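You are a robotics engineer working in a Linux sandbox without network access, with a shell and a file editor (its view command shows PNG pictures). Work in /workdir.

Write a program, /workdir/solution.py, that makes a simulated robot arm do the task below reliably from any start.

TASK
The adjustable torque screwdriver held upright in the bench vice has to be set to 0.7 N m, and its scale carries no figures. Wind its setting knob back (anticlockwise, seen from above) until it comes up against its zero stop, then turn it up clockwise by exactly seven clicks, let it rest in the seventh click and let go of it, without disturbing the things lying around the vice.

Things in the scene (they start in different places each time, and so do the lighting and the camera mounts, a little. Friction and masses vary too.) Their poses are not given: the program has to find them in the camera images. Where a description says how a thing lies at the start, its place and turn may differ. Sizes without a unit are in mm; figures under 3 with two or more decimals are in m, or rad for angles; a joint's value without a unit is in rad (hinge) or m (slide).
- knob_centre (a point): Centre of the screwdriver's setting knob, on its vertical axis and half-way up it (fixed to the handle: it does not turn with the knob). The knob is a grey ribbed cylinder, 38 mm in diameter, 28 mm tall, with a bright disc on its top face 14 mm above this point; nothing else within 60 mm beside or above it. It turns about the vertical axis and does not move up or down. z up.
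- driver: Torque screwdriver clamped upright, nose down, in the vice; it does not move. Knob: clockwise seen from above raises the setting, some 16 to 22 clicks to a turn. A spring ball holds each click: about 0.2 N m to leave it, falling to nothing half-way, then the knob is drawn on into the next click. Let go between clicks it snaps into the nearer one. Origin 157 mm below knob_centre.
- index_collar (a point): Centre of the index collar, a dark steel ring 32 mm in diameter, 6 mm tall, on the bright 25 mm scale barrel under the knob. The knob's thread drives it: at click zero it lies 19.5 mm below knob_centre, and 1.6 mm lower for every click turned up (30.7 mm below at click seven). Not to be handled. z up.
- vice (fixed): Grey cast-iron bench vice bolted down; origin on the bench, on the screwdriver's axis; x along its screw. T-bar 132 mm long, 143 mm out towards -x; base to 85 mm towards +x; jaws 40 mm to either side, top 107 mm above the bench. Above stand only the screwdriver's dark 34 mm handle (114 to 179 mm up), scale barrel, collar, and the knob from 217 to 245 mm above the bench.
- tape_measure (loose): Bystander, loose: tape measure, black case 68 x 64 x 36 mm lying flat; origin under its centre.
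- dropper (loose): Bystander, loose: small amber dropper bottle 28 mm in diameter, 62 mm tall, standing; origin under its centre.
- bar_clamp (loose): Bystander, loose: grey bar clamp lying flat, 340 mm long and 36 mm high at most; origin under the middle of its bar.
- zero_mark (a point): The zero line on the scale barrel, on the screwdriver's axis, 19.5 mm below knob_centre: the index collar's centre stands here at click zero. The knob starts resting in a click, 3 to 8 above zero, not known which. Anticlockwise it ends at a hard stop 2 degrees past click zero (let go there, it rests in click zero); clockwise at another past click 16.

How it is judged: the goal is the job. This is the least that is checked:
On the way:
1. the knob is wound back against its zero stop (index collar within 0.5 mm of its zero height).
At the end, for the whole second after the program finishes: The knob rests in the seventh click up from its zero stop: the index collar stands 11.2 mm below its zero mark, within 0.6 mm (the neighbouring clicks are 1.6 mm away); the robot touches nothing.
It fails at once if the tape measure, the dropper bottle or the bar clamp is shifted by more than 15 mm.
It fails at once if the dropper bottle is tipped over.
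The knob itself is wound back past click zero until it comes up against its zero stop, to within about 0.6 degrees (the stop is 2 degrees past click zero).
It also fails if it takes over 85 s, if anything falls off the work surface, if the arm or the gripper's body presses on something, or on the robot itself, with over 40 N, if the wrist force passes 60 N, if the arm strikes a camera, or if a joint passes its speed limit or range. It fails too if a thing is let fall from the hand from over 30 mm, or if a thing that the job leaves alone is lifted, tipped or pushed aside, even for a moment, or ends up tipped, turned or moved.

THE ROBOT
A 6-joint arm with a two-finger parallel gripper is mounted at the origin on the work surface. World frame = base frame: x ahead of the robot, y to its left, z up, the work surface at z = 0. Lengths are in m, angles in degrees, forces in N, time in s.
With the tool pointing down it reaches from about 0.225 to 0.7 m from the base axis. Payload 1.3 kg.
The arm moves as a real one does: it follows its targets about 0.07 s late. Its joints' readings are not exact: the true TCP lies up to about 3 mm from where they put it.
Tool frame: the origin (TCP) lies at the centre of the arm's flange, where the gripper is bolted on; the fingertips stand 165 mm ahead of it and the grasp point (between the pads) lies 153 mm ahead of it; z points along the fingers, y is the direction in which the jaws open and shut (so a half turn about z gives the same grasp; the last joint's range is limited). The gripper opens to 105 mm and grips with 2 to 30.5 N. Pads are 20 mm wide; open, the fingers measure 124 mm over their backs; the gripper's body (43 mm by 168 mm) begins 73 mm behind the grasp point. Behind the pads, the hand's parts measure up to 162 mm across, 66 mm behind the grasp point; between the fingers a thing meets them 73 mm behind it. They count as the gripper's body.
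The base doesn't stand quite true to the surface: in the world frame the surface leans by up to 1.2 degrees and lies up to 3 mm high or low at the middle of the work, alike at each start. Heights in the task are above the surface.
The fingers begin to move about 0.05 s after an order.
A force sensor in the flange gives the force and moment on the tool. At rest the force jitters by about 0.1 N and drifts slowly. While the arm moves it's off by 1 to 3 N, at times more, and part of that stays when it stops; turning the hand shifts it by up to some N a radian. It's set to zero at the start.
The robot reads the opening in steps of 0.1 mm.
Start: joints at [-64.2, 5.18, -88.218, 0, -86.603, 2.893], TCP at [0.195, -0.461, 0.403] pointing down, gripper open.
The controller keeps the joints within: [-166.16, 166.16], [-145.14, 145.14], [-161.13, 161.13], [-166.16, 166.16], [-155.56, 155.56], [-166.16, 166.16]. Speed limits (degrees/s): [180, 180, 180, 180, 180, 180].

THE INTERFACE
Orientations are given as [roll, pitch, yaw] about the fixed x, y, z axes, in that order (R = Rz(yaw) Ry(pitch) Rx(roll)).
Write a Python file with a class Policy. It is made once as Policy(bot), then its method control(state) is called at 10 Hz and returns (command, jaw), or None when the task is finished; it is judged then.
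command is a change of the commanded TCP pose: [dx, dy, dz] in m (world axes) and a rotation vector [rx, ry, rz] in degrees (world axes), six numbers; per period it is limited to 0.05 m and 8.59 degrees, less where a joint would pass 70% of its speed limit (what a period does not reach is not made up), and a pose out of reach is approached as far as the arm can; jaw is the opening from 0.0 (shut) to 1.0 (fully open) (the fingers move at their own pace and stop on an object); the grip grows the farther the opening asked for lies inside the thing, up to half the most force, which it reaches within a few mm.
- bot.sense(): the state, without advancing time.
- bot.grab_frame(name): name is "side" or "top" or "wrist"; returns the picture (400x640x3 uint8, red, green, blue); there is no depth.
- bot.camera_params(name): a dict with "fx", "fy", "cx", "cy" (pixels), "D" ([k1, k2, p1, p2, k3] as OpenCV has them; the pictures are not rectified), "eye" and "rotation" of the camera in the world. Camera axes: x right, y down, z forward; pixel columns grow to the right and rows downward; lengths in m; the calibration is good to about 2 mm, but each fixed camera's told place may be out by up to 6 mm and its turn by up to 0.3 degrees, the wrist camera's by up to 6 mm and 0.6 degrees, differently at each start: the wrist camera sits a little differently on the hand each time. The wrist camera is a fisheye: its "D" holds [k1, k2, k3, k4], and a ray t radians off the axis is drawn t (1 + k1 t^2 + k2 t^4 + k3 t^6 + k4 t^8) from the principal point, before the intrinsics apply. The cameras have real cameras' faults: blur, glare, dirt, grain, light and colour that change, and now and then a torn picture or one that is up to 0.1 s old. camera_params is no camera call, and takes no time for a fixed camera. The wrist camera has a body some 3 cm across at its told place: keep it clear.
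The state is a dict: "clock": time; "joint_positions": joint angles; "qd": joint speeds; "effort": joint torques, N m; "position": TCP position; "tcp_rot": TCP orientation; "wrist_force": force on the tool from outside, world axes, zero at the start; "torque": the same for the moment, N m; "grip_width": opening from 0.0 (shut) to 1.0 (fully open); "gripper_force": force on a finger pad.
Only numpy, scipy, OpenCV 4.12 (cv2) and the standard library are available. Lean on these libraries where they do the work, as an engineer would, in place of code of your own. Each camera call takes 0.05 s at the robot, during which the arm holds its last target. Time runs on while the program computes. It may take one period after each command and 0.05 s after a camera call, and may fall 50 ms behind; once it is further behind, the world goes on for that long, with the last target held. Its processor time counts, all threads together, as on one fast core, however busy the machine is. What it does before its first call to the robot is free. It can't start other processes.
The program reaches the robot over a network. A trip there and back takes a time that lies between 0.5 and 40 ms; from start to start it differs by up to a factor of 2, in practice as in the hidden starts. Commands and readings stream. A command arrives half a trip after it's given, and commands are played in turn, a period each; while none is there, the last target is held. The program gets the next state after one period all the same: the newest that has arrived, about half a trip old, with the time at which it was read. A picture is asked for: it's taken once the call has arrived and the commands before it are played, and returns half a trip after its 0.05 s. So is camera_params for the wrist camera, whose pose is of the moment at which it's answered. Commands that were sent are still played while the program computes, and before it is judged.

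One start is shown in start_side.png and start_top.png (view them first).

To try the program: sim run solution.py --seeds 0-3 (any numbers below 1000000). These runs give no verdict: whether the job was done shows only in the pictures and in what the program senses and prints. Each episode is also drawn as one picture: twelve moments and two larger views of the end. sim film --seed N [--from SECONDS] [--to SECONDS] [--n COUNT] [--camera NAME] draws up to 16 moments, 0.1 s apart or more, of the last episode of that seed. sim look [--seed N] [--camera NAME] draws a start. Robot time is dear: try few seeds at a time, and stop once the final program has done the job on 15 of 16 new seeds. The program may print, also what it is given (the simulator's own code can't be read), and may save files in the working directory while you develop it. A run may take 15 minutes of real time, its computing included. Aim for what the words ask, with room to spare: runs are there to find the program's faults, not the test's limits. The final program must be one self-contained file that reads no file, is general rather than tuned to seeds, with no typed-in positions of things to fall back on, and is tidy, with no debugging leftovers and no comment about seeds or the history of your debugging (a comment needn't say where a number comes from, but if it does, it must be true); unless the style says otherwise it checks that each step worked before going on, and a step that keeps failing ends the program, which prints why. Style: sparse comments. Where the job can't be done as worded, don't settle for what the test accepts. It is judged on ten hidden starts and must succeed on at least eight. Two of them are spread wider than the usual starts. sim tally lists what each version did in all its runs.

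View /workdir/start_side.png

View /workdir/start_top.png

```bash
cd /workdir; ls -la; sim --help; sim run --help; sim look --help; sim film --help; nproc; python3 -c "import scipy,cv2;print(scipy.__version__)"
```

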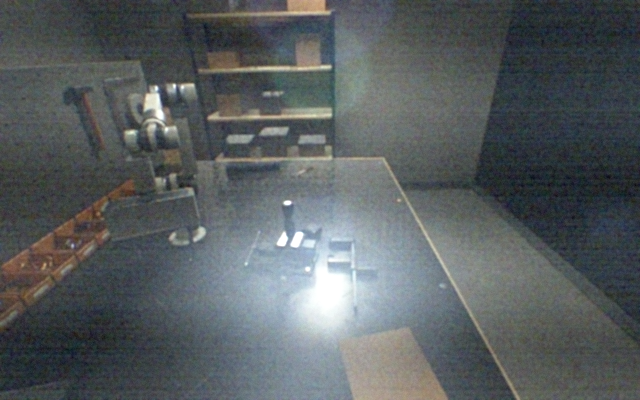

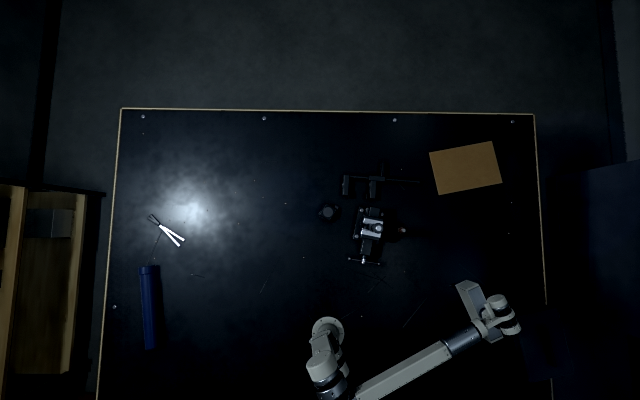

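```text
total 632
drwxr-xr-x  3 agent agent   4096 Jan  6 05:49 .
drwxr-xr-x 23 root  root    4096 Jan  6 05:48 ..
drwxr-xr-x  2 agent agent   4096 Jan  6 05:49 pics
-rw-r--r--  1 agent agent 407324 Jan  1  1970 start_side.png
-rw-r--r--  1 agent agent 224160 Jan  1  1970 start_top.png
usage: sim [-h] {run,look,film,tally} ...

positional arguments:
  {run,look,film,tally}

options:
  -h, --help            show this help message and exit
usage: sim run [-h] [--seeds SEEDS] [--film] program

positional arguments:
  program

options:
  -h, --help     show this help message and exit
  --seeds SEEDS
  --film
usage: sim look [-h] [--seed SEED] [--camera CAMERA]

options:
  -h, --help       show this help message and exit
  --seed SEED
  --camera CAMERA
usage: sim film [-h] [--seed SEED] [--from START] [--to STOP] [--n N]
                [--camera CAMERA]

options:
  -h, --help       show this help message and exit
  --seed SEED
  --from START
  --to STOP
  --n N
  --camera CAMERA
4
1.16.1
```

```bash
cd /workdir; ls pics; for s in 1 2; do for c in side top wrist; do sim look --seed $s --camera $c; done; done; ls pics; sim tally
```

```text
picture: /workdir/pics/look_1.png
picture: /workdir/pics/look_2.png
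picture: /workdir/pics/look_3.png
picture: /workdir/pics/look_4.png
picture: /workdir/pics/look_5.png
picture: /workdir/pics/look_6.png
look_1.png
look_2.png
look_3.png
look_4.png
look_5.png
look_6.png
no runs yet
```

```bash
cd /workdir; cat > p0.py <<'E'
import numpy as np, cv2
class Policy:
    def __init__(s,bot):
        s.bot=bot
        np.set_printoptions(precision=4,suppress=True)
        print(bot.sense())
        for c in ['side','top','wrist']: print(c,bot.camera_params(c))
    def control(s,st): return None
E
sim run p0.py --seeds 1-2; python3 -c "
import cv2,numpy as np
I=[cv2.imread(f'pics/look_{i}.png') for i in range(1,7)];print(I[0].shape)
cv2.imwrite('m.png',np.vstack([np.hstack(I[:3]),np.hstack(I[3:])]))"
```

View /workdir/m.png

```text
seed 1: ran (1.32 s)
  peaks (forces smoothed over 0.04 s; joint_speed as a share of its limit): {'wrist_N': 0.01, 'joint_speed': 0.0}
  printed:
    {'clock': 0.0, 'joint_positions': array([-64.1993,   5.2112, -88.2249,   0.0064, -86.6024,   2.8939]), 'qd': array([ 0.0007,  0.0307, -0.0043, -0.009 ,  0.144 ,  0.0355]), 'effort': array([-0.0399, -9.1174, 10.22  , -0.4016,  0.0556,  0.0549]), 'position': array([ 0.1947, -0.4606,  0.4029]), 'tcp_rot': array([-179.9955,    0.0387,  -67.0936]), 'wrist_force': array([0., 0., 0.]), 'torque': array([0.0131, 0.0087, 0.0049]), 'gripper_force': 0.0, 'grip_width': 0.9996002284408909}
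    side {'fx': 293.11111111111114, 'fy': 293.11111111111114, 'cx': 323.3666666666667, 'cy': 195.92222222222222, 'D': array([0., 0., 0., 0., 0.]), 'eye': array([ 0.557 , -1.0039,  0.6604]), 'rotation': array([-116.6609,    1.0404,   -1.9463])}
    top {'fx': 293.47222222222223, 'fy': 293.47222222222223, 'cx': 327.0388888888889, 'cy': 193.57222222222222, 'D': array([0., 0., 0., 0., 0.]), 'eye': array([0.4214, 0.0095, 1.302 ]), 'rotation': array([-172.2711,    0.7029,  -91.145 ])}
    wrist {'fx': 246.508, 'fy': 246.572, 'cx': 308.144, 'cy': 213.012, 'D': array([-0.0236,  0.0032, -0.0016, -0.0001]), 'eye': array([ 0.2212, -0.5387,  0.382 ]), 'rotation': array([ 162.1196,    0.0007, -157.1049])}
seed 2: ran (1.32 s)
  peaks (forces smoothed over 0.04 s; joint_speed as a share of its limit): {'wrist_N': 0.01, 'joint_speed': 0.0}
  printed:
    {'clock': 0.0, 'joint_positions': array([-64.1982,   5.2112, -88.2243,   0.0072, -86.6033,   2.8945]), 'qd': array([-0.0059, -0.0021,  0.0739,  0.0121,  0.1185, -0.0489]), 'effort': array([-0.0525, -9.1694, 10.1885, -0.4116, -0.0042, -0.0424]), 'position': array([ 0.1947, -0.4606,  0.4029]), 'tcp_rot': array([-179.9948,    0.0391,  -67.0932]), 'wrist_force': array([0., 0., 0.]), 'torque': array([-0.0002,  0.0019,  0.0014]), 'gripper_force': 0.0, 'grip_width': 0.9996002284408909}
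    side {'fx': 293.11111111111114, 'fy': 293.11111111111114, 'cx': 323.3666666666667, 'cy': 195.92222222222222, 'D': array([0., 0., 0., 0., 0.]), 'eye': array([ 0.5532, -1.0001,  0.6822]), 'rotation': array([-118.0562,   -1.1235,   -1.6844])}
    top {'fx': 293.47222222222223, 'fy': 293.47222222222223, 'cx': 327.0388888888889, 'cy': 193.57222222222222, 'D': array([0., 0., 0., 0., 0.]), 'eye': array([0.4328, 0.0264, 1.3076]), 'rotation': array([-172.5334,   -1.0242,  -89.1768])}
    wrist {'fx': 246.508, 'fy': 246.572, 'cx': 308.144, 'cy': 213.012, 'D': array([-0.0236,  0.0032, -0.0016, -0.0001]), 'eye': array([ 0.2212, -0.5387,  0.382 ]), 'rotation': array([ 162.1196,    0.0007, -157.1049])}
2 run
(400, 640, 3)
```

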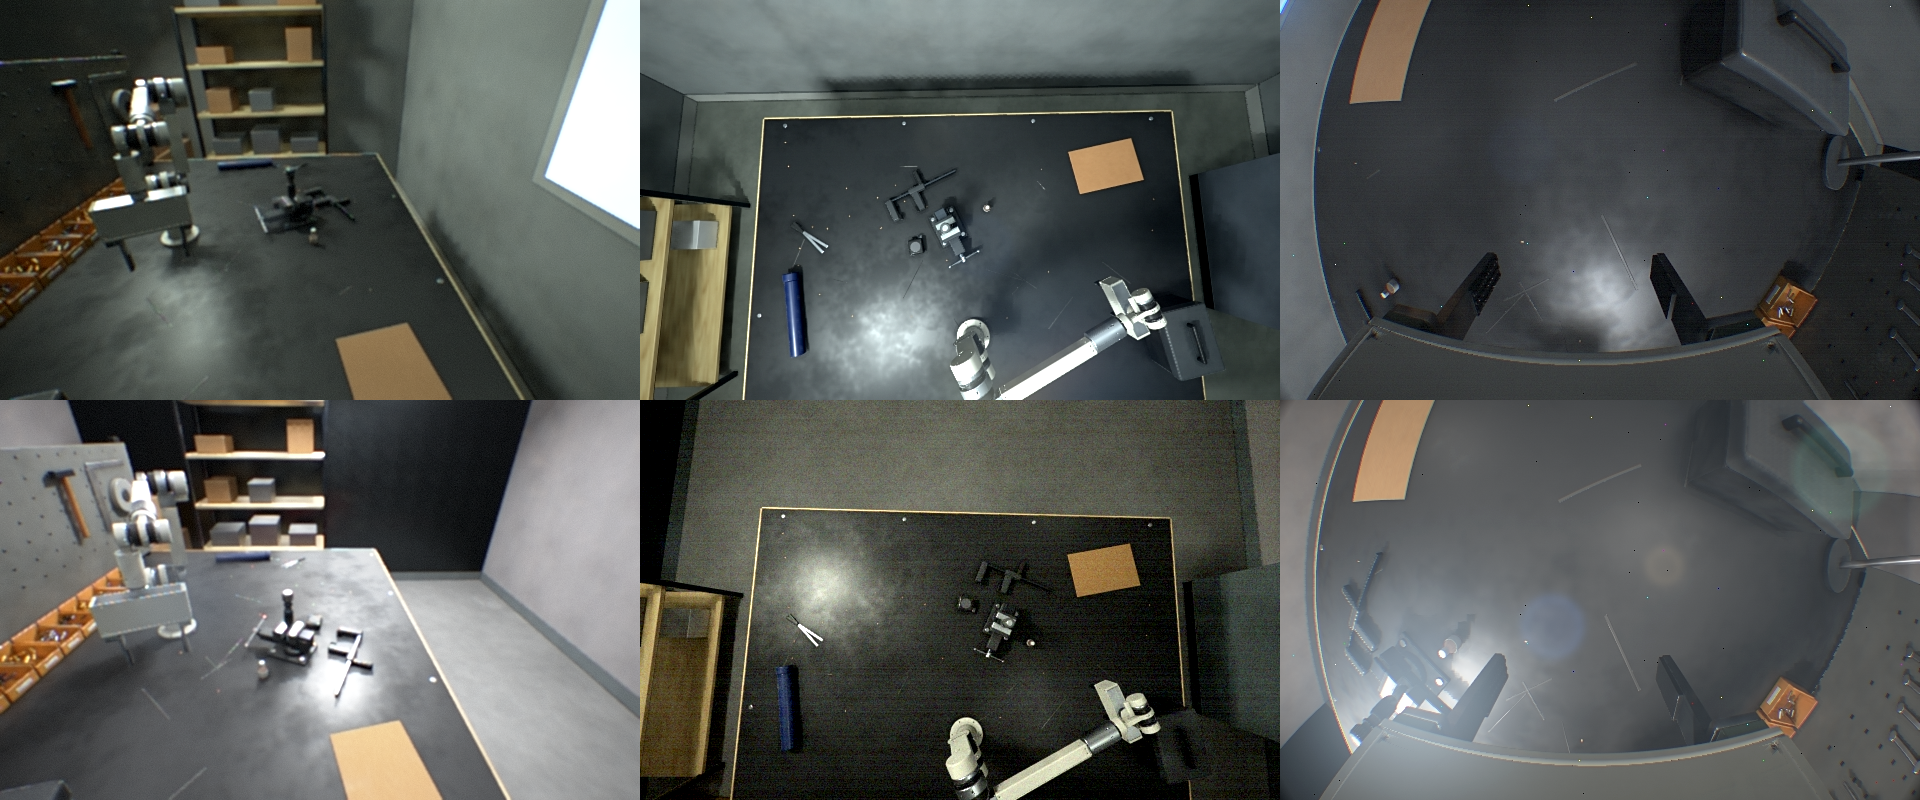

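```bash
cd /workdir; mkdir -p d; cat > p1.py <<'E'
import numpy as np, cv2, pickle, time
from scipy.spatial.transform import Rotation as Ro
class Policy:
    def __init__(s,bot):
        s.bot=bot; s.g=s.run(); s.rec=[]
    def control(s,st):
        s.st=st
        return next(s.g,None)
    def move(s,p,yaw,v=0.25):
        R0=Ro.from_euler('xyz',s.st['tcp_rot'],degrees=True);R1=Ro.from_euler('xyz',[180,0,yaw],degrees=True)
        d=np.r_[np.array(p)-s.st['position'],(R1*R0.inv()).as_rotvec(degrees=True)]
        n=int(max(np.linalg.norm(d[:3])/v,np.linalg.norm(d[3:])/50)*15)+3
        w=np.diff((1-np.cos(np.linspace(0,np.pi,n+1)))/2)
        for a in w: yield d*a,1.0
        for i in range(4): yield np.zeros(6),1.0
    def snap(s,c):
        s.rec.append((c,s.bot.grab_frame(c),s.bot.camera_params(c),s.st))
    def run(s):
        s.snap('top');s.snap('side')
        yield from s.move([0.25,-0.40,0.52],-60)
        for p in [(0.42,-0.08,0.56),(0.42,0.08,0.56),(0.45,0,0.48)]:
            yield from s.move(p,0); s.snap('wrist'); print(s.st['clock'],s.st['position'],s.st['joint_positions'],s.st['wrist_force'],s.st['torque'])
        pickle.dump(s.rec,open('d/s_%d.pk'%(time.time()*1000),'wb'))
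E
sim run p1.py --seeds 0-3; ls d; python3 -c "
import cv2,numpy as np,pickle,glob
R=[pickle.load(open(f,'rb')) for f in sorted(glob.glob('d/s_*'))]
cv2.imwrite('m.png',np.vstack([np.hstack([x[1][...,::-1] for x in r[2:]]) for r in R]))"
```

View /workdir/m.png

```text
seed 0: ran (8.97 s)
  peaks (forces smoothed over 0.04 s; joint_speed as a share of its limit): {'wrist_N': 0.61, 'joint_speed': 0.18}
  printed:
    4.4167 [ 0.41984015 -0.08010595  0.55977194] [-7.41101422e+00 -4.52970295e+00 -7.86993638e+01 -2.64616311e-02
     -1.05851390e+02 -7.40592459e+00] [-5.45184771 -1.59422527 -0.62196799] [-0.06001935  0.18755218  0.03453995]
    6.1 [0.41992207 0.08011572 0.56002102] [ 1.41917506e+01 -4.50678395e+00 -7.86461360e+01 -2.52453514e-02
     -1.05872474e+02  1.41661743e+01] [-5.30593534 -1.52410498 -0.54491374] [-0.0602539   0.18196871  0.05445439]
    7.575 [ 4.50155314e-01 -3.29886837e-04  4.79938494e-01] [ 3.16081109e+00 -3.25041143e+00 -8.73877733e+01  3.83398256e-02
     -9.58486116e+01  3.20236463e+00] [-4.77436579 -1.74149103 -0.57514742] [-0.08143058  0.17593923  0.03098916]
seed 1: ran (8.97 s)
  peaks (forces smoothed over 0.04 s; joint_speed as a share of its limit): {'wrist_N': 0.61, 'joint_speed': 0.18}
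  printed:
    4.4167 [ 0.41984963 -0.08009767  0.55974547] [-7.41101424e+00 -4.52838312e+00 -7.87011184e+01 -2.17656774e-02
     -1.05851612e+02 -7.40452647e+00] [ 1.07755585  4.00264746 -0.74799902] [0.01884222 0.0172032  0.06349591]
    6.1 [0.41989728 0.08010544 0.56004544] [ 1.41928482e+01 -4.50934140e+00 -7.86459063e+01 -3.12531646e-02
     -1.05877726e+02  1.41645238e+01] [0.91120089 3.39826996 0.35978444] [ 0.00166377 -0.0054764   0.06472602]
    7.575 [ 4.50167151e-01 -3.23755344e-04  4.79923363e-01] [ 3.16149951e+00 -3.24864632e+00 -8.73879282e+01  3.83728920e-02
     -9.58466277e+01  3.20677021e+00] [0.79737759 3.88089026 0.64875568] [ 0.01601806 -0.01458988  0.05687209]
seed 2: ran (9.06 s)
  peaks (forces smoothed over 0.04 s; joint_speed as a share of its limit): {'wrist_N': 0.62, 'joint_speed': 0.18}
  printed:
    4.4417 [ 0.41984789 -0.08009383  0.55976168] [-7.41087194e+00 -4.52881068e+00 -7.86993760e+01 -2.05115289e-02
     -1.05851482e+02 -7.40463898e+00] [0.22608736 0.48151916 0.60993172] [-0.01913629  0.01020218  0.00521901]
    6.15 [0.41991085 0.0800929  0.56001037] [ 1.41903965e+01 -4.50833559e+00 -7.86492937e+01 -2.98711786e-02
     -1.05875574e+02  1.41657824e+01] [-0.37579274  1.0343394   0.33579495] [-0.01096813 -0.00301067 -0.01681856]
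    7.65 [ 4.50156357e-01 -3.17077994e-04  4.79948042e-01] [ 3.16255226e+00 -3.25075672e+00 -8.73869695e+01  3.78939880e-02
     -9.58478686e+01  3.20343826e+00] [-0.57369023  1.71201827 -0.13236934] [-0.01535401  0.00604581 -0.0143121 ]
seed 3: ran (9.06 s)
  peaks (forces smoothed over 0.04 s; joint_speed as a share of its limit): {'wrist_N': 0.61, 'joint_speed': 0.18}
  printed:
    4.4417 [ 0.4198424  -0.08010163  0.55975855] [-7.40992984e+00 -4.52945894e+00 -7.87009605e+01 -2.82040807e-02
     -1.05851478e+02 -7.40415558e+00] [-2.04473041 -0.78366517 -0.39302947] [ 0.00756566  0.0304835  -0.02376595]
    6.1417 [0.41990844 0.0800985  0.56001779] [ 1.41910788e+01 -4.50853873e+00 -7.86485115e+01 -2.94047700e-02
     -1.05875587e+02  1.41653097e+01] [-1.06841157 -0.22470498 -1.24905139] [-0.00252842  0.04123701 -0.0180631 ]
    7.6417 [ 4.50166708e-01 -3.31409467e-04  4.79932918e-01] [ 3.15967726e+00 -3.24894600e+00 -8.73868065e+01  4.15849199e-02
     -9.58467847e+01  3.20355185e+00] [-2.07211735 -0.24812927 -1.12072117] [-0.0054154   0.03849341 -0.00142375]
seed 0 drawn, picture: /workdir/pics/film_6_0.png
seed 1 drawn, picture: /workdir/pics/film_6_1.png
seed 2 drawn, picture: /workdir/pics/film_6_2.png
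seed 3 drawn, picture: /workdir/pics/film_6_3.png
4 run
s_1799214622646.pk
s_1799214623110.pk
s_1799214623256.pk
s_1799214623472.pk
```

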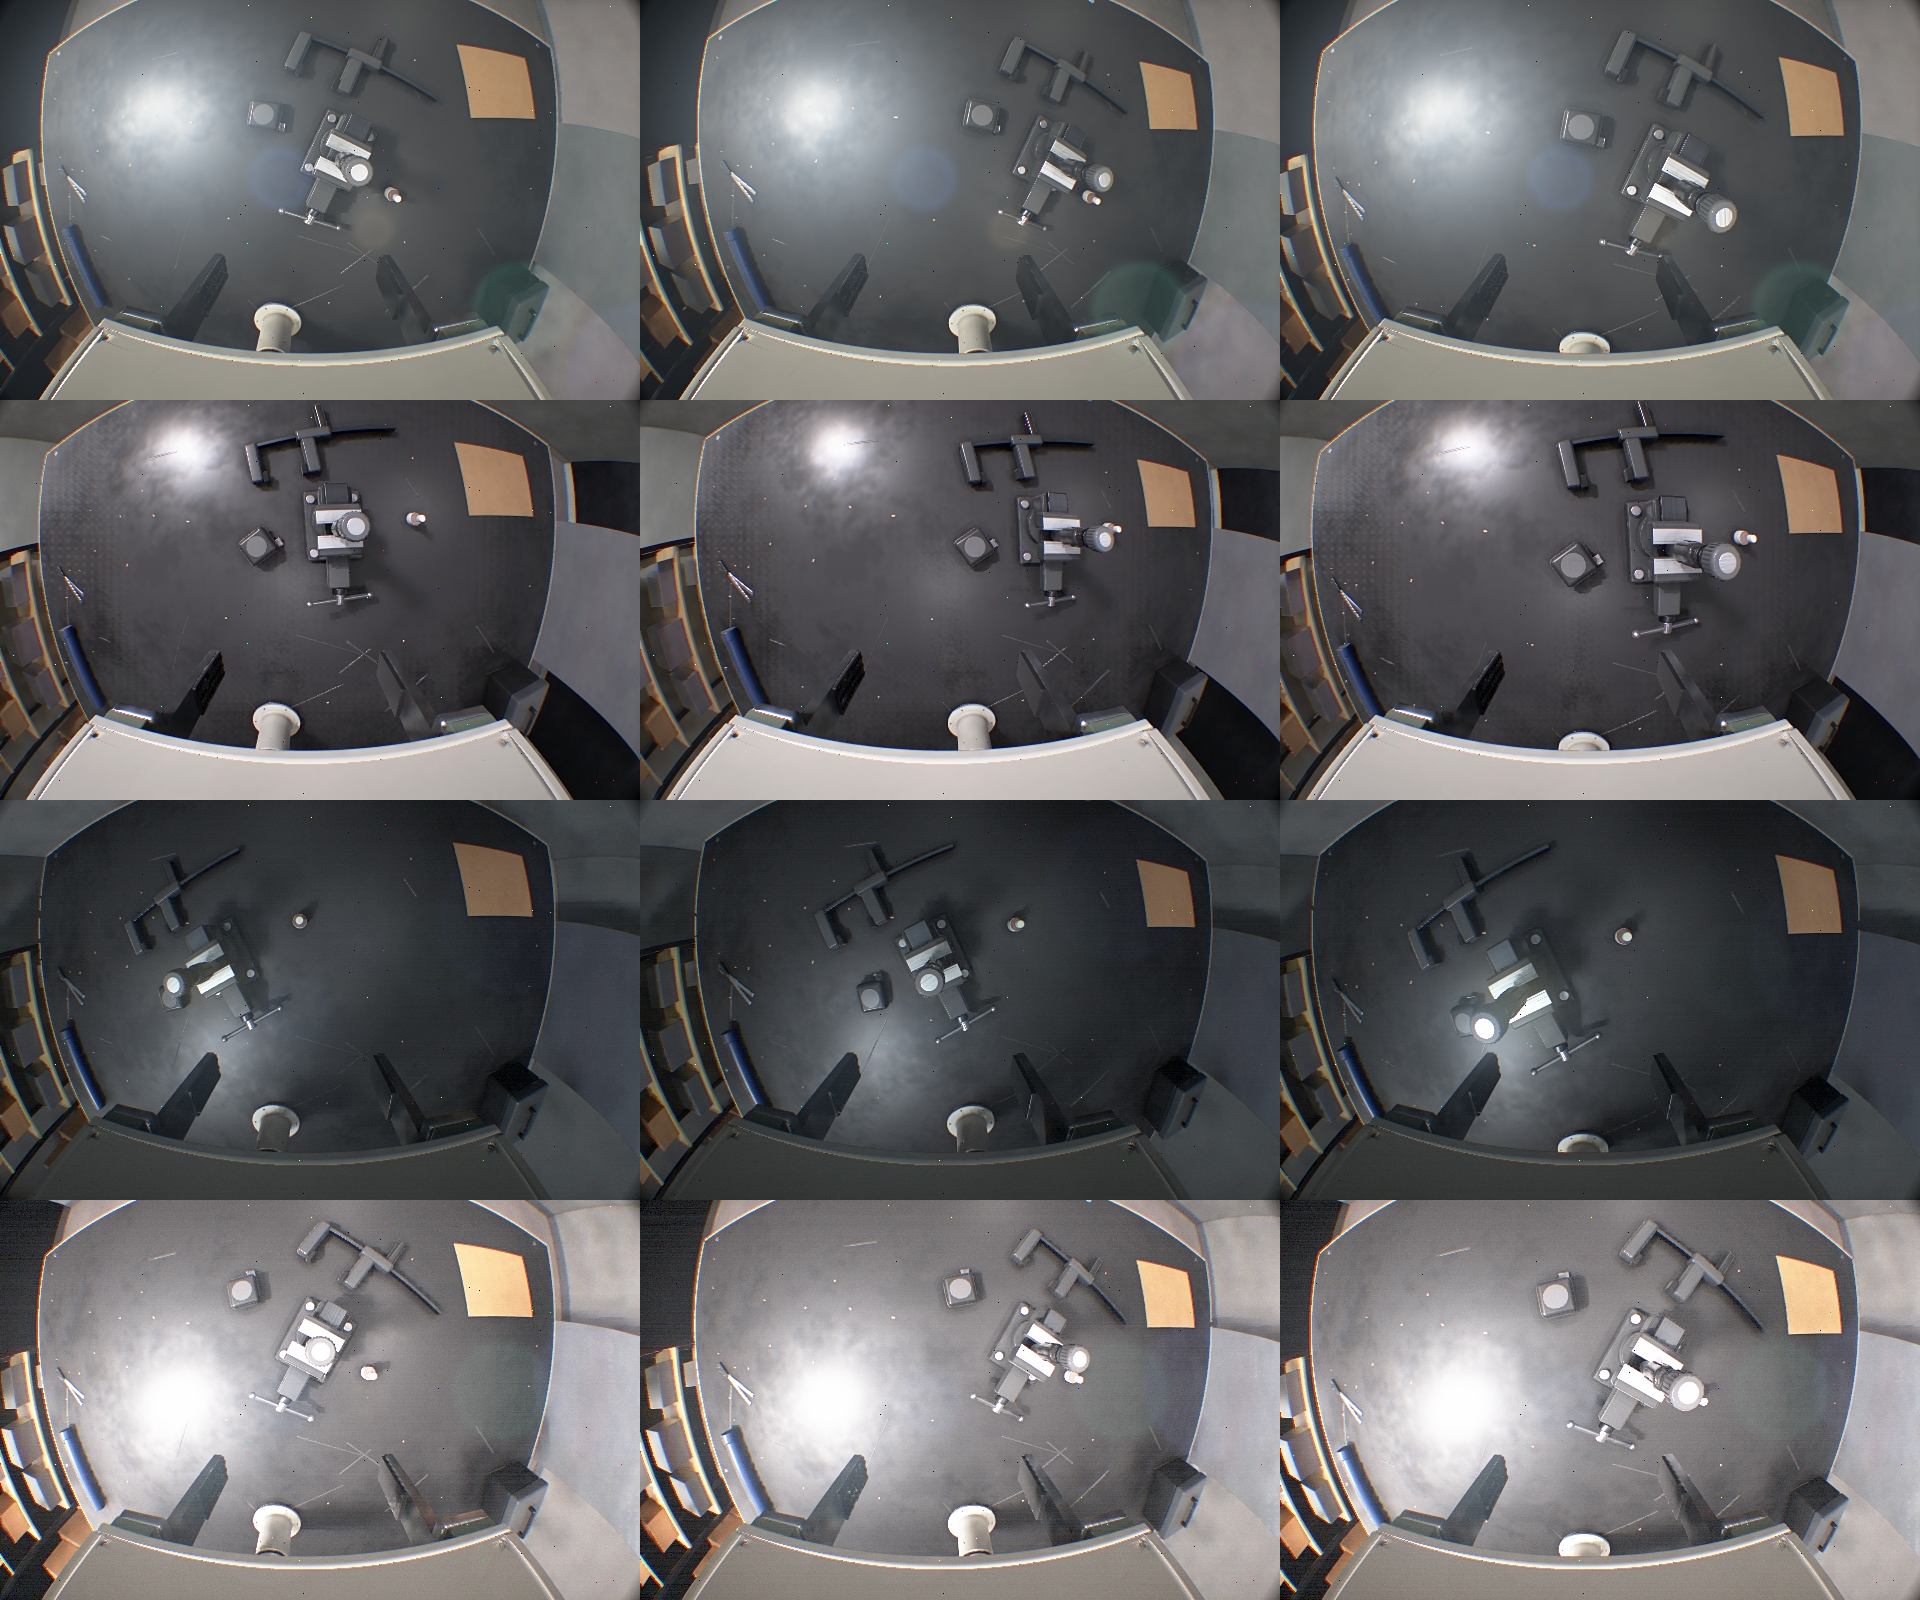

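```bash
cd /workdir; cat > v.py <<'E'
import cv2,numpy as np,pickle,glob,time
from scipy.spatial.transform import Rotation as Ro
def project(cam,P):
    q=(P-cam['eye'])@Ro.from_euler('xyz',cam['rotation'],degrees=True).as_matrix()
    r=np.hypot(q[...,0],q[...,1])+1e-9;t=np.arctan2(r,q[...,2]);k=cam['D'];t2=t*t
    s=t*(1+t2*(k[0]+t2*(k[1]+t2*(k[2]+t2*k[3]))))/r
    return (cam['fx']*q[...,0]*s+cam['cx']).astype('f4'),(cam['fy']*q[...,1]*s+cam['cy']).astype('f4')
def plan(img,cam,xs,ys,z):
    X,Y=np.meshgrid(xs,ys,indexing='ij');u,v=project(cam,np.dstack([X,Y,np.full_like(X,z)]))
    return cv2.remap(img,u,v,cv2.INTER_CUBIC)
if __name__=='__main__':
  R=[pickle.load(open(f,'rb')) for f in sorted(glob.glob('d/s_*'))]
  cv2.imwrite('m.png',np.vstack([np.hstack([plan(x[1][...,::-1].copy(),x[2],np.arange(.33,.53,.0005),np.arange(-.16,.16,.0005),.245) for x in r[2:]]) for r in R]))
E
python3 v.py
```

View /workdir/m.png

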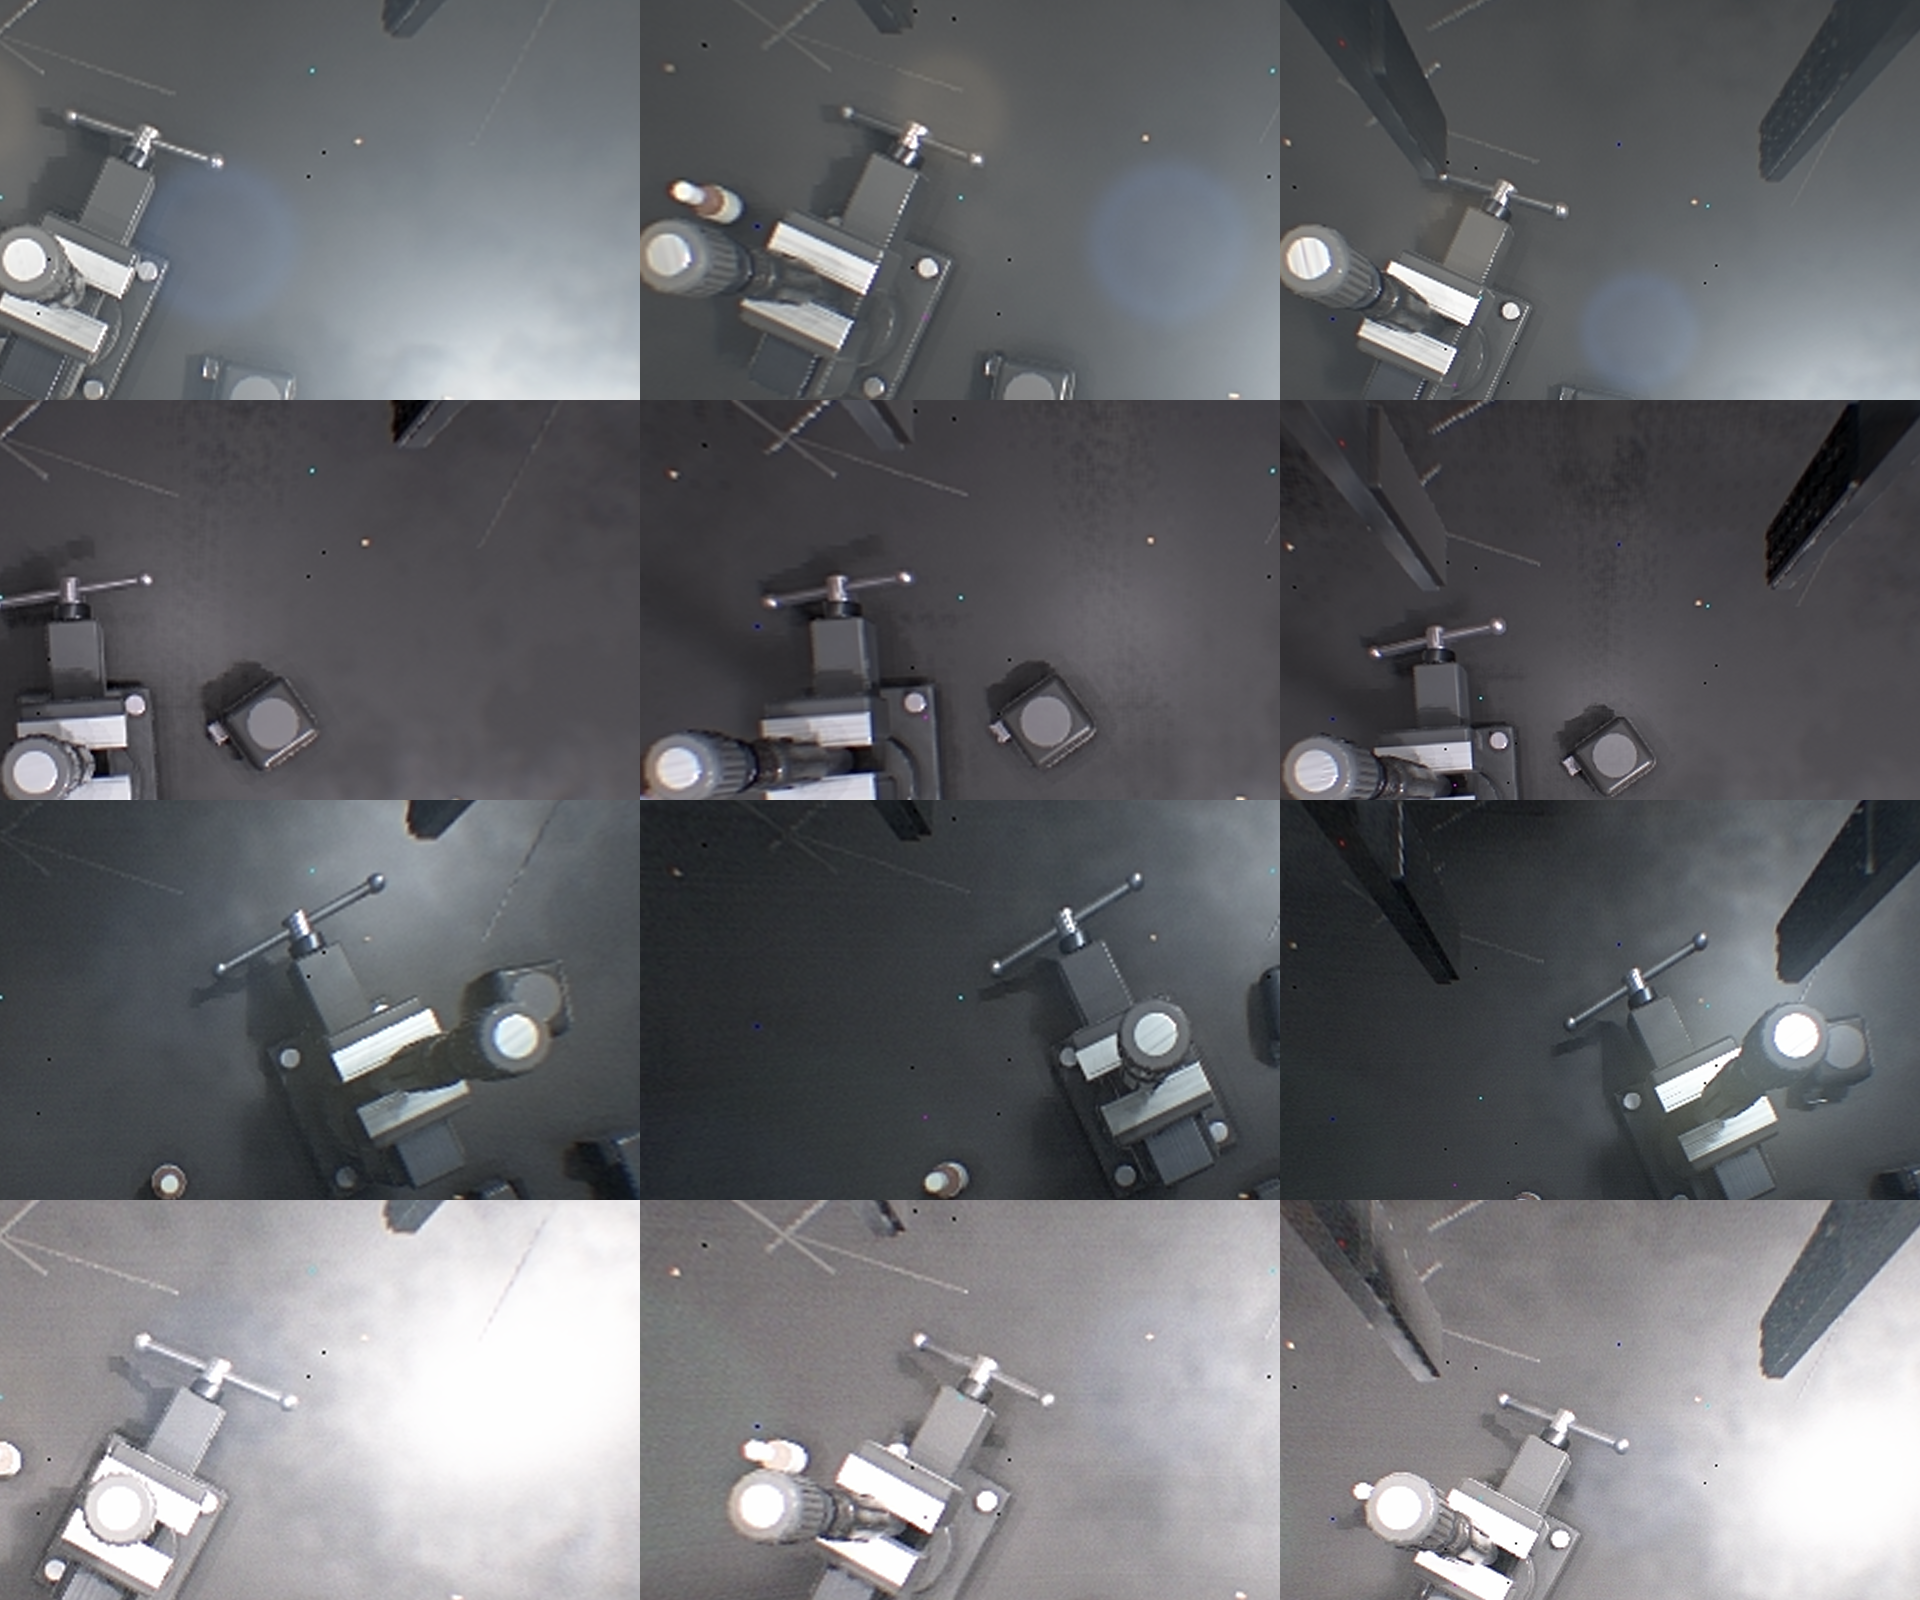

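```bash
cd /workdir; cat > base.py <<'E'
"""Set a torque screwdriver: wind its knob back to the zero stop, then up seven clicks."""
import cv2
import numpy as np
from scipy.optimize import least_squares
from scipy.spatial.transform import Rotation

DT = 0.1
KNOB_TOP = 0.245
DISC_RADIUS = 0.011
GRASP_REACH = 0.153
TIP_REACH = 0.165
OPENING = 0.105

SURVEY_POSES = [(0.43, -0.13, 0.56), (0.46, 0.0, 0.56), (0.43, 0.13, 0.56)]


class StepFailed(Exception):
    pass


def rotation(rpy):
    return Rotation.from_euler("xyz", rpy, degrees=True)


def plan_view(view, xs, ys, z):
    """The fisheye picture redrawn on a level plane; rows run along x, columns along y."""
    grey, cam = view
    gx, gy = np.meshgrid(xs, ys, indexing="ij")
    rays = (np.dstack([gx, gy, np.full_like(gx, z)]) - cam["eye"]) @ rotation(cam["rotation"]).as_matrix()
    rays[..., 2] = np.maximum(rays[..., 2], 1e-3)
    matrix = np.array([[cam["fx"], 0, cam["cx"]], [0, cam["fy"], cam["cy"]], [0, 0, 1]])
    pixels = cv2.fisheye.distortPoints(rays[..., :2] / rays[..., 2:], matrix, np.asarray(cam["D"], float))
    return cv2.remap(grey, pixels.astype(np.float32), None, cv2.INTER_CUBIC, borderMode=cv2.BORDER_REPLICATE)


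def disc_score(plan, radius):
    """How well the gradients round each pixel point at it, as on a bright disc's rim; 1 at best."""
    plan = cv2.GaussianBlur(plan, (0, 0), 1.0)
    gu = cv2.Sobel(plan, cv2.CV_32F, 1, 0, scale=0.125)
    gv = cv2.Sobel(plan, cv2.CV_32F, 0, 1, scale=0.125)
    size = cv2.magnitude(gu, gv) + 2.0
    n = int(radius) + 3
    v, u = np.mgrid[-n:n + 1, -n:n + 1].astype(np.float32)
    r = np.hypot(u, v) + 1e-6
    ring = np.exp(-0.5 * ((r - radius) / 0.8) ** 2)
    ring /= -ring.sum() * r
    return cv2.filter2D(gu / size, -1, ring * u) + cv2.filter2D(gv / size, -1, ring * v)


def disc_candidates(views):
    """Places where the views agree on a disc at the knob's height, best first; lower discs part by parallax."""
    xs, ys = np.arange(0.24, 0.72, 0.001), np.arange(-0.40, 0.40, 0.001)
    slack = cv2.getStructuringElement(cv2.MORPH_ELLIPSE, (11, 11))
    total = np.mean([cv2.dilate(disc_score(plan_view(view, xs, ys, KNOB_TOP), DISC_RADIUS / 0.001), slack)
                     for view in views], axis=0)
    total = cv2.GaussianBlur(total, (0, 0), 1.5)
    found = []
    for _ in range(3):
        _, score, _, (j, i) = cv2.minMaxLoc(total)
        found.append((score, np.array([xs[i], ys[j]])))
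        cv2.circle(total, (j, i), 25, 0, -1)
    return found


def fit_disc(view, guess):
    """Centre and radius of the disc near guess, on the nominal plane of the knob's top, or None."""
    step = 0.0005
    span = np.arange(-0.045, 0.045, step)
    plan = plan_view(view, guess[0] + span, guess[1] + span, KNOB_TOP)
    scores = np.max([disc_score(plan, k * DISC_RADIUS / step) for k in (0.92, 1.0, 1.08)], axis=0)
    _, score, _, centre = cv2.minMaxLoc(scores)
    if score < 0.35:
        return None
    angles = np.linspace(0, 2 * np.pi, 72, endpoint=False)
    radii = np.arange(0.75, 1.25, 0.005) * DISC_RADIUS / step
    u = (centre[0] + np.outer(np.cos(angles), radii)).astype(np.float32)
    v = (centre[1] + np.outer(np.sin(angles), radii)).astype(np.float32)
    spokes = cv2.remap(cv2.GaussianBlur(plan, (0, 0), 1.0), u, v, cv2.INTER_LINEAR)
    edge = np.argmin(np.gradient(cv2.blur(spokes, (7, 1)), axis=1), axis=1)
    u, v = u[range(len(angles)), edge], v[range(len(angles)), edge]
    fit = least_squares(lambda c: np.hypot(u - c[0], v - c[1]) - c[2], [*centre, DISC_RADIUS / step],
                        loss="cauchy", f_scale=0.5)
    if np.mean(np.abs(fit.fun) < 1.0) < 0.7:
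        return None
    return guess + span[0] + step * fit.x[1::-1], step * fit.x[2]
E
cat > t.py <<'E'
from base import *
import pickle,glob,time
for f in sorted(glob.glob('d/s_*')):
    r=pickle.load(open(f,'rb'))
    V=[(cv2.medianBlur(cv2.cvtColor(x[1],cv2.COLOR_RGB2GRAY),3).astype('f4'),x[2]) for x in r[2:]]
    t=time.time();c=disc_candidates(V);print(time.time()-t,c)
    for v in V: print('   ',fit_disc(v,c[0][1]))
E
python3 t.py
cat > e1.txt <<'E'

import pickle,time
class Policy:
    def __init__(s,bot):
        s.bot=bot; s.g=s.run(); s.rec=[]; s.log=[]; s.jaw=1.0; s.ph=0
        st=bot.sense(); s.p=st['position'].copy(); s.R=rotation(st['tcp_rot']); s.yaw=st['tcp_rot'][2]
        np.set_printoptions(precision=4,suppress=True)
    def control(s,st):
        s.st=st
        s.log.append(np.r_[st['clock'],s.ph,s.yaw,st['tcp_rot'][2],st['position'],st['wrist_force'],st['torque'],st['grip_width'],st['gripper_force'],st['effort'][5],s.p,st['joint_positions'][5]])
        r=next(s.g,None)
        if r is None: pickle.dump((s.rec,np.array(s.log)),open('d/e_%d.pk'%(time.time()*1000),'wb'))
        return r
    def step(s,p,yaw):
        R=rotation([180,0,yaw]); c=np.r_[p-s.p,(R*s.R.inv()).as_rotvec(degrees=True)]
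        s.p=np.array(p,float);s.R=R;s.yaw=yaw
        return c,s.jaw
    def wait(s,n):
        for i in range(n): yield s.step(s.p,s.yaw)
    def move(s,p,yaw,v=0.3,w=70):
        p0,y0=s.p,s.yaw;p=np.array(p)
        n=int(max(np.linalg.norm(p-p0)/v,abs(yaw-y0)/w)*15.7)+3
        for a in (1-np.cos(np.linspace(0,np.pi,n+1)[1:]))/2: yield s.step(p0+a*(p-p0),y0+a*(yaw-y0))
        yield from s.wait(3)
    def snap(s):
        im=s.bot.grab_frame('wrist');c=s.bot.camera_params('wrist');s.rec.append((im,c,s.st))
        return cv2.medianBlur(cv2.cvtColor(im,cv2.COLOR_RGB2GRAY),3).astype('f4'),c
    def run(s):
        yield from s.move([0.25,-0.40,0.52],-60)
        V=[]
        for p in SURVEY_POSES:
            yield from s.move(p,0); V.append(s.snap())
        c=disc_candidates(V);print(c);xy=c[0][1]
        b=np.degrees(np.arctan2(xy[1],xy[0]));C=[]
        z=KNOB_TOP+TIP_REACH+0.025
        yield from s.move([*xy,0.50],b+80)
        for a in (80,-10,-100):
            yield from s.move([*xy,z],b+a); s.ph=1; f=fit_disc(s.snap(),xy);print(f,s.st['position']);C.append(f[0])
        xy=(C[0]+C[2])/2;print(xy)
        s.ph=2
        yield from s.move([*xy,z],s.yaw)
        s.jaw=0.6
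        yield from s.move([*xy,KNOB_TOP-0.014+GRASP_REACH+0.002],s.yaw,v=0.08);s.snap()
        s.ph=3
        for j in np.arange(0.45,0.2,-0.015):
            s.jaw=j; yield from s.wait(1)
        s.jaw=0; yield from s.wait(6);s.snap()
        F0=s.st['wrist_force'];M0=s.st['torque'][2]
        s.ph=4
        for i in range(190):
            yield s.step(s.p,s.yaw+1.0)
            if np.linalg.norm(s.st['wrist_force']-F0)>25 or abs(s.st['torque'][2]-M0)>0.45:break
        s.ph=5;yield from s.wait(5);s.snap()
        s.ph=6
        for i in range(100):
            yield s.step(s.p,s.yaw-1.0)
            if np.linalg.norm(s.st['wrist_force']-F0)>25:break
        s.ph=7;s.jaw=0.6;yield from s.wait(8);s.snap()
E
cat base.py e1.txt > p2.py; sim run p2.py --seeds 0-1
cat > pl.py <<'E'
import numpy as np,cv2,pickle,glob,sys
def plot(x,Y,title,w=1800,h=230):
    im=np.full((h,w,3),255,'u1');lo=min(y.min() for y in Y);hi=max(y.max() for y in Y)+1e-9
    X=60+(x-x.min())/(np.ptp(x))*(w-70)
    for t in np.linspace(lo,hi,5):
        yy=int(h-15-(t-lo)/(hi-lo)*(h-30));cv2.line(im,(60,yy),(w,yy),(220,220,220));cv2.putText(im,'%.3g'%t,(2,yy),0,.4,(0,0,0))
    for t in range(int(x.min())+1,int(x.max())+1,2):
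        xx=int(60+(t-x.min())/np.ptp(x)*(w-70));cv2.putText(im,str(t),(xx,h-2),0,.4,(0,0,0));cv2.line(im,(xx,0),(xx,h-12),(230,230,230))
    for y,c in zip(Y,[(0,0,220),(0,150,0),(220,0,0),(0,0,0)]):
        cv2.polylines(im,[np.c_[X,h-15-(y-lo)/(hi-lo)*(h-30)].astype('i4')],False,c,1,cv2.LINE_AA)
    cv2.putText(im,title,(70,12),0,.5,(0,0,0));return im
if __name__=='__main__':
  o=[]
  for f in sorted(glob.glob('d/e_*'))[-int(sys.argv[1]):]:
    L=pickle.load(open(f,'rb'))[1];L=L[L[:,1]>=1];t=L[:,0]
    o+=[plot(t,[L[:,12]],f+' Mz'),plot(t,[L[:,7],L[:,8],L[:,9],L[:,14]],'F, grip'),plot(t,[L[:,10],L[:,11]],'Mxy',h=130),plot(t,[np.clip(L[:,2]-L[:,3],-3,3),np.clip(L[:,13]*105-38,-3,3)],'lag,width',h=130)]
  cv2.imwrite('m.png',np.vstack(o))
E
python3 pl.py 2
```

View /workdir/m.png

```text
0.1987442970275879 [(0.8957228660583496, array([ 0.458, -0.147])), (0.3935849666595459, array([ 0.484, -0.072])), (0.3870949447154999, array([ 0.593, -0.067]))]
    (array([ 0.45970833, -0.14812037]), np.float64(0.01057175365938185))
    (array([ 0.45710715, -0.14628279]), np.float64(0.010465732754650152))
    (array([ 0.45889063, -0.14605227]), np.float64(0.010418995524848481))
0.16724228858947754 [(0.8909611105918884, array([ 0.515, -0.142])), (0.48149147629737854, array([ 0.535, -0.102])), (0.4751058518886566, array([ 0.489, -0.022]))]
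    (array([ 0.51599561, -0.14250784]), np.float64(0.010714772811957096))
    (array([ 0.51403923, -0.1413094 ]), np.float64(0.010380135795607242))
    (array([ 0.5153217 , -0.14225265]), np.float64(0.010540804946370344))
0.1700146198272705 [(0.9148727655410767, array([0.447, 0.098])), (0.40392637252807617, array([0.477, 0.04 ])), (0.3785414695739746, array([0.44 , 0.032]))]
    (array([0.4480333 , 0.09797313]), np.float64(0.010690027157288574))
    (array([0.44681865, 0.0976321 ]), np.float64(0.010579759777197616))
    (array([0.44753198, 0.09788942]), np.float64(0.010839084199742362))
0.20839834213256836 [(0.8364700078964233, array([ 0.484, -0.1  ])), (0.5015628933906555, array([ 0.527, -0.058])), (0.461153507232666, array([ 0.609, -0.086]))]
    (array([ 0.48405778, -0.10080453]), np.float64(0.011034231018595813))
    (array([ 0.4826704 , -0.09931556]), np.float64(0.01097228204147002))
    (array([ 0.48365027, -0.10076344]), np.float64(0.011016594468052877))
seed 0: ran (51.13 s, 0.13 s of it while the program computed)
  peaks (forces smoothed over 0.04 s; joint_speed as a share of its limit): {'wrist_N': 8.2, 'joint_speed': 0.48}
  printed:
    [(0.8049443960189819, array([ 0.483, -0.1  ])), (0.4116031527519226, array([ 0.53 , -0.051])), (0.3995574116706848, array([ 0.563, -0.023]))]
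    (array([ 0.4878, -0.103 ]), np.float64(0.011088121297510753)) [ 0.4832 -0.0999  0.4352]
    (array([ 0.484 , -0.1005]), np.float64(0.011139930339638381)) [ 0.483  -0.0999  0.4353]
    (array([ 0.4864, -0.0967]), np.float64(0.011164302001088632)) [ 0.4829 -0.1     0.4353]
    [ 0.4871 -0.0998]
seed 1: ran (51.63 s, 0.14 s of it while the program computed)
  peaks (forces smoothed over 0.04 s; joint_speed as a share of its limit): {'wrist_N': 10.55, 'joint_speed': 0.37}
  printed:
    [(0.9062024354934692, array([0.447, 0.098])), (0.3992317318916321, array([0.488, 0.094])), (0.39239567518234253, array([0.244, 0.034]))]
    (array([0.4454, 0.0913]), np.float64(0.010653441133329448)) [0.4468 0.098  0.4349]
    (array([0.4469, 0.0973]), np.float64(0.010659819905082983)) [0.4468 0.098  0.4349]
    (array([0.4529, 0.0956]), np.float64(0.01083080053567854)) [0.447  0.0979 0.4355]
    [0.4492 0.0934]
seed 0 drawn, picture: /workdir/pics/film_8_0.png
seed 1 drawn, picture: /workdir/pics/film_8_1.png
2 run
```

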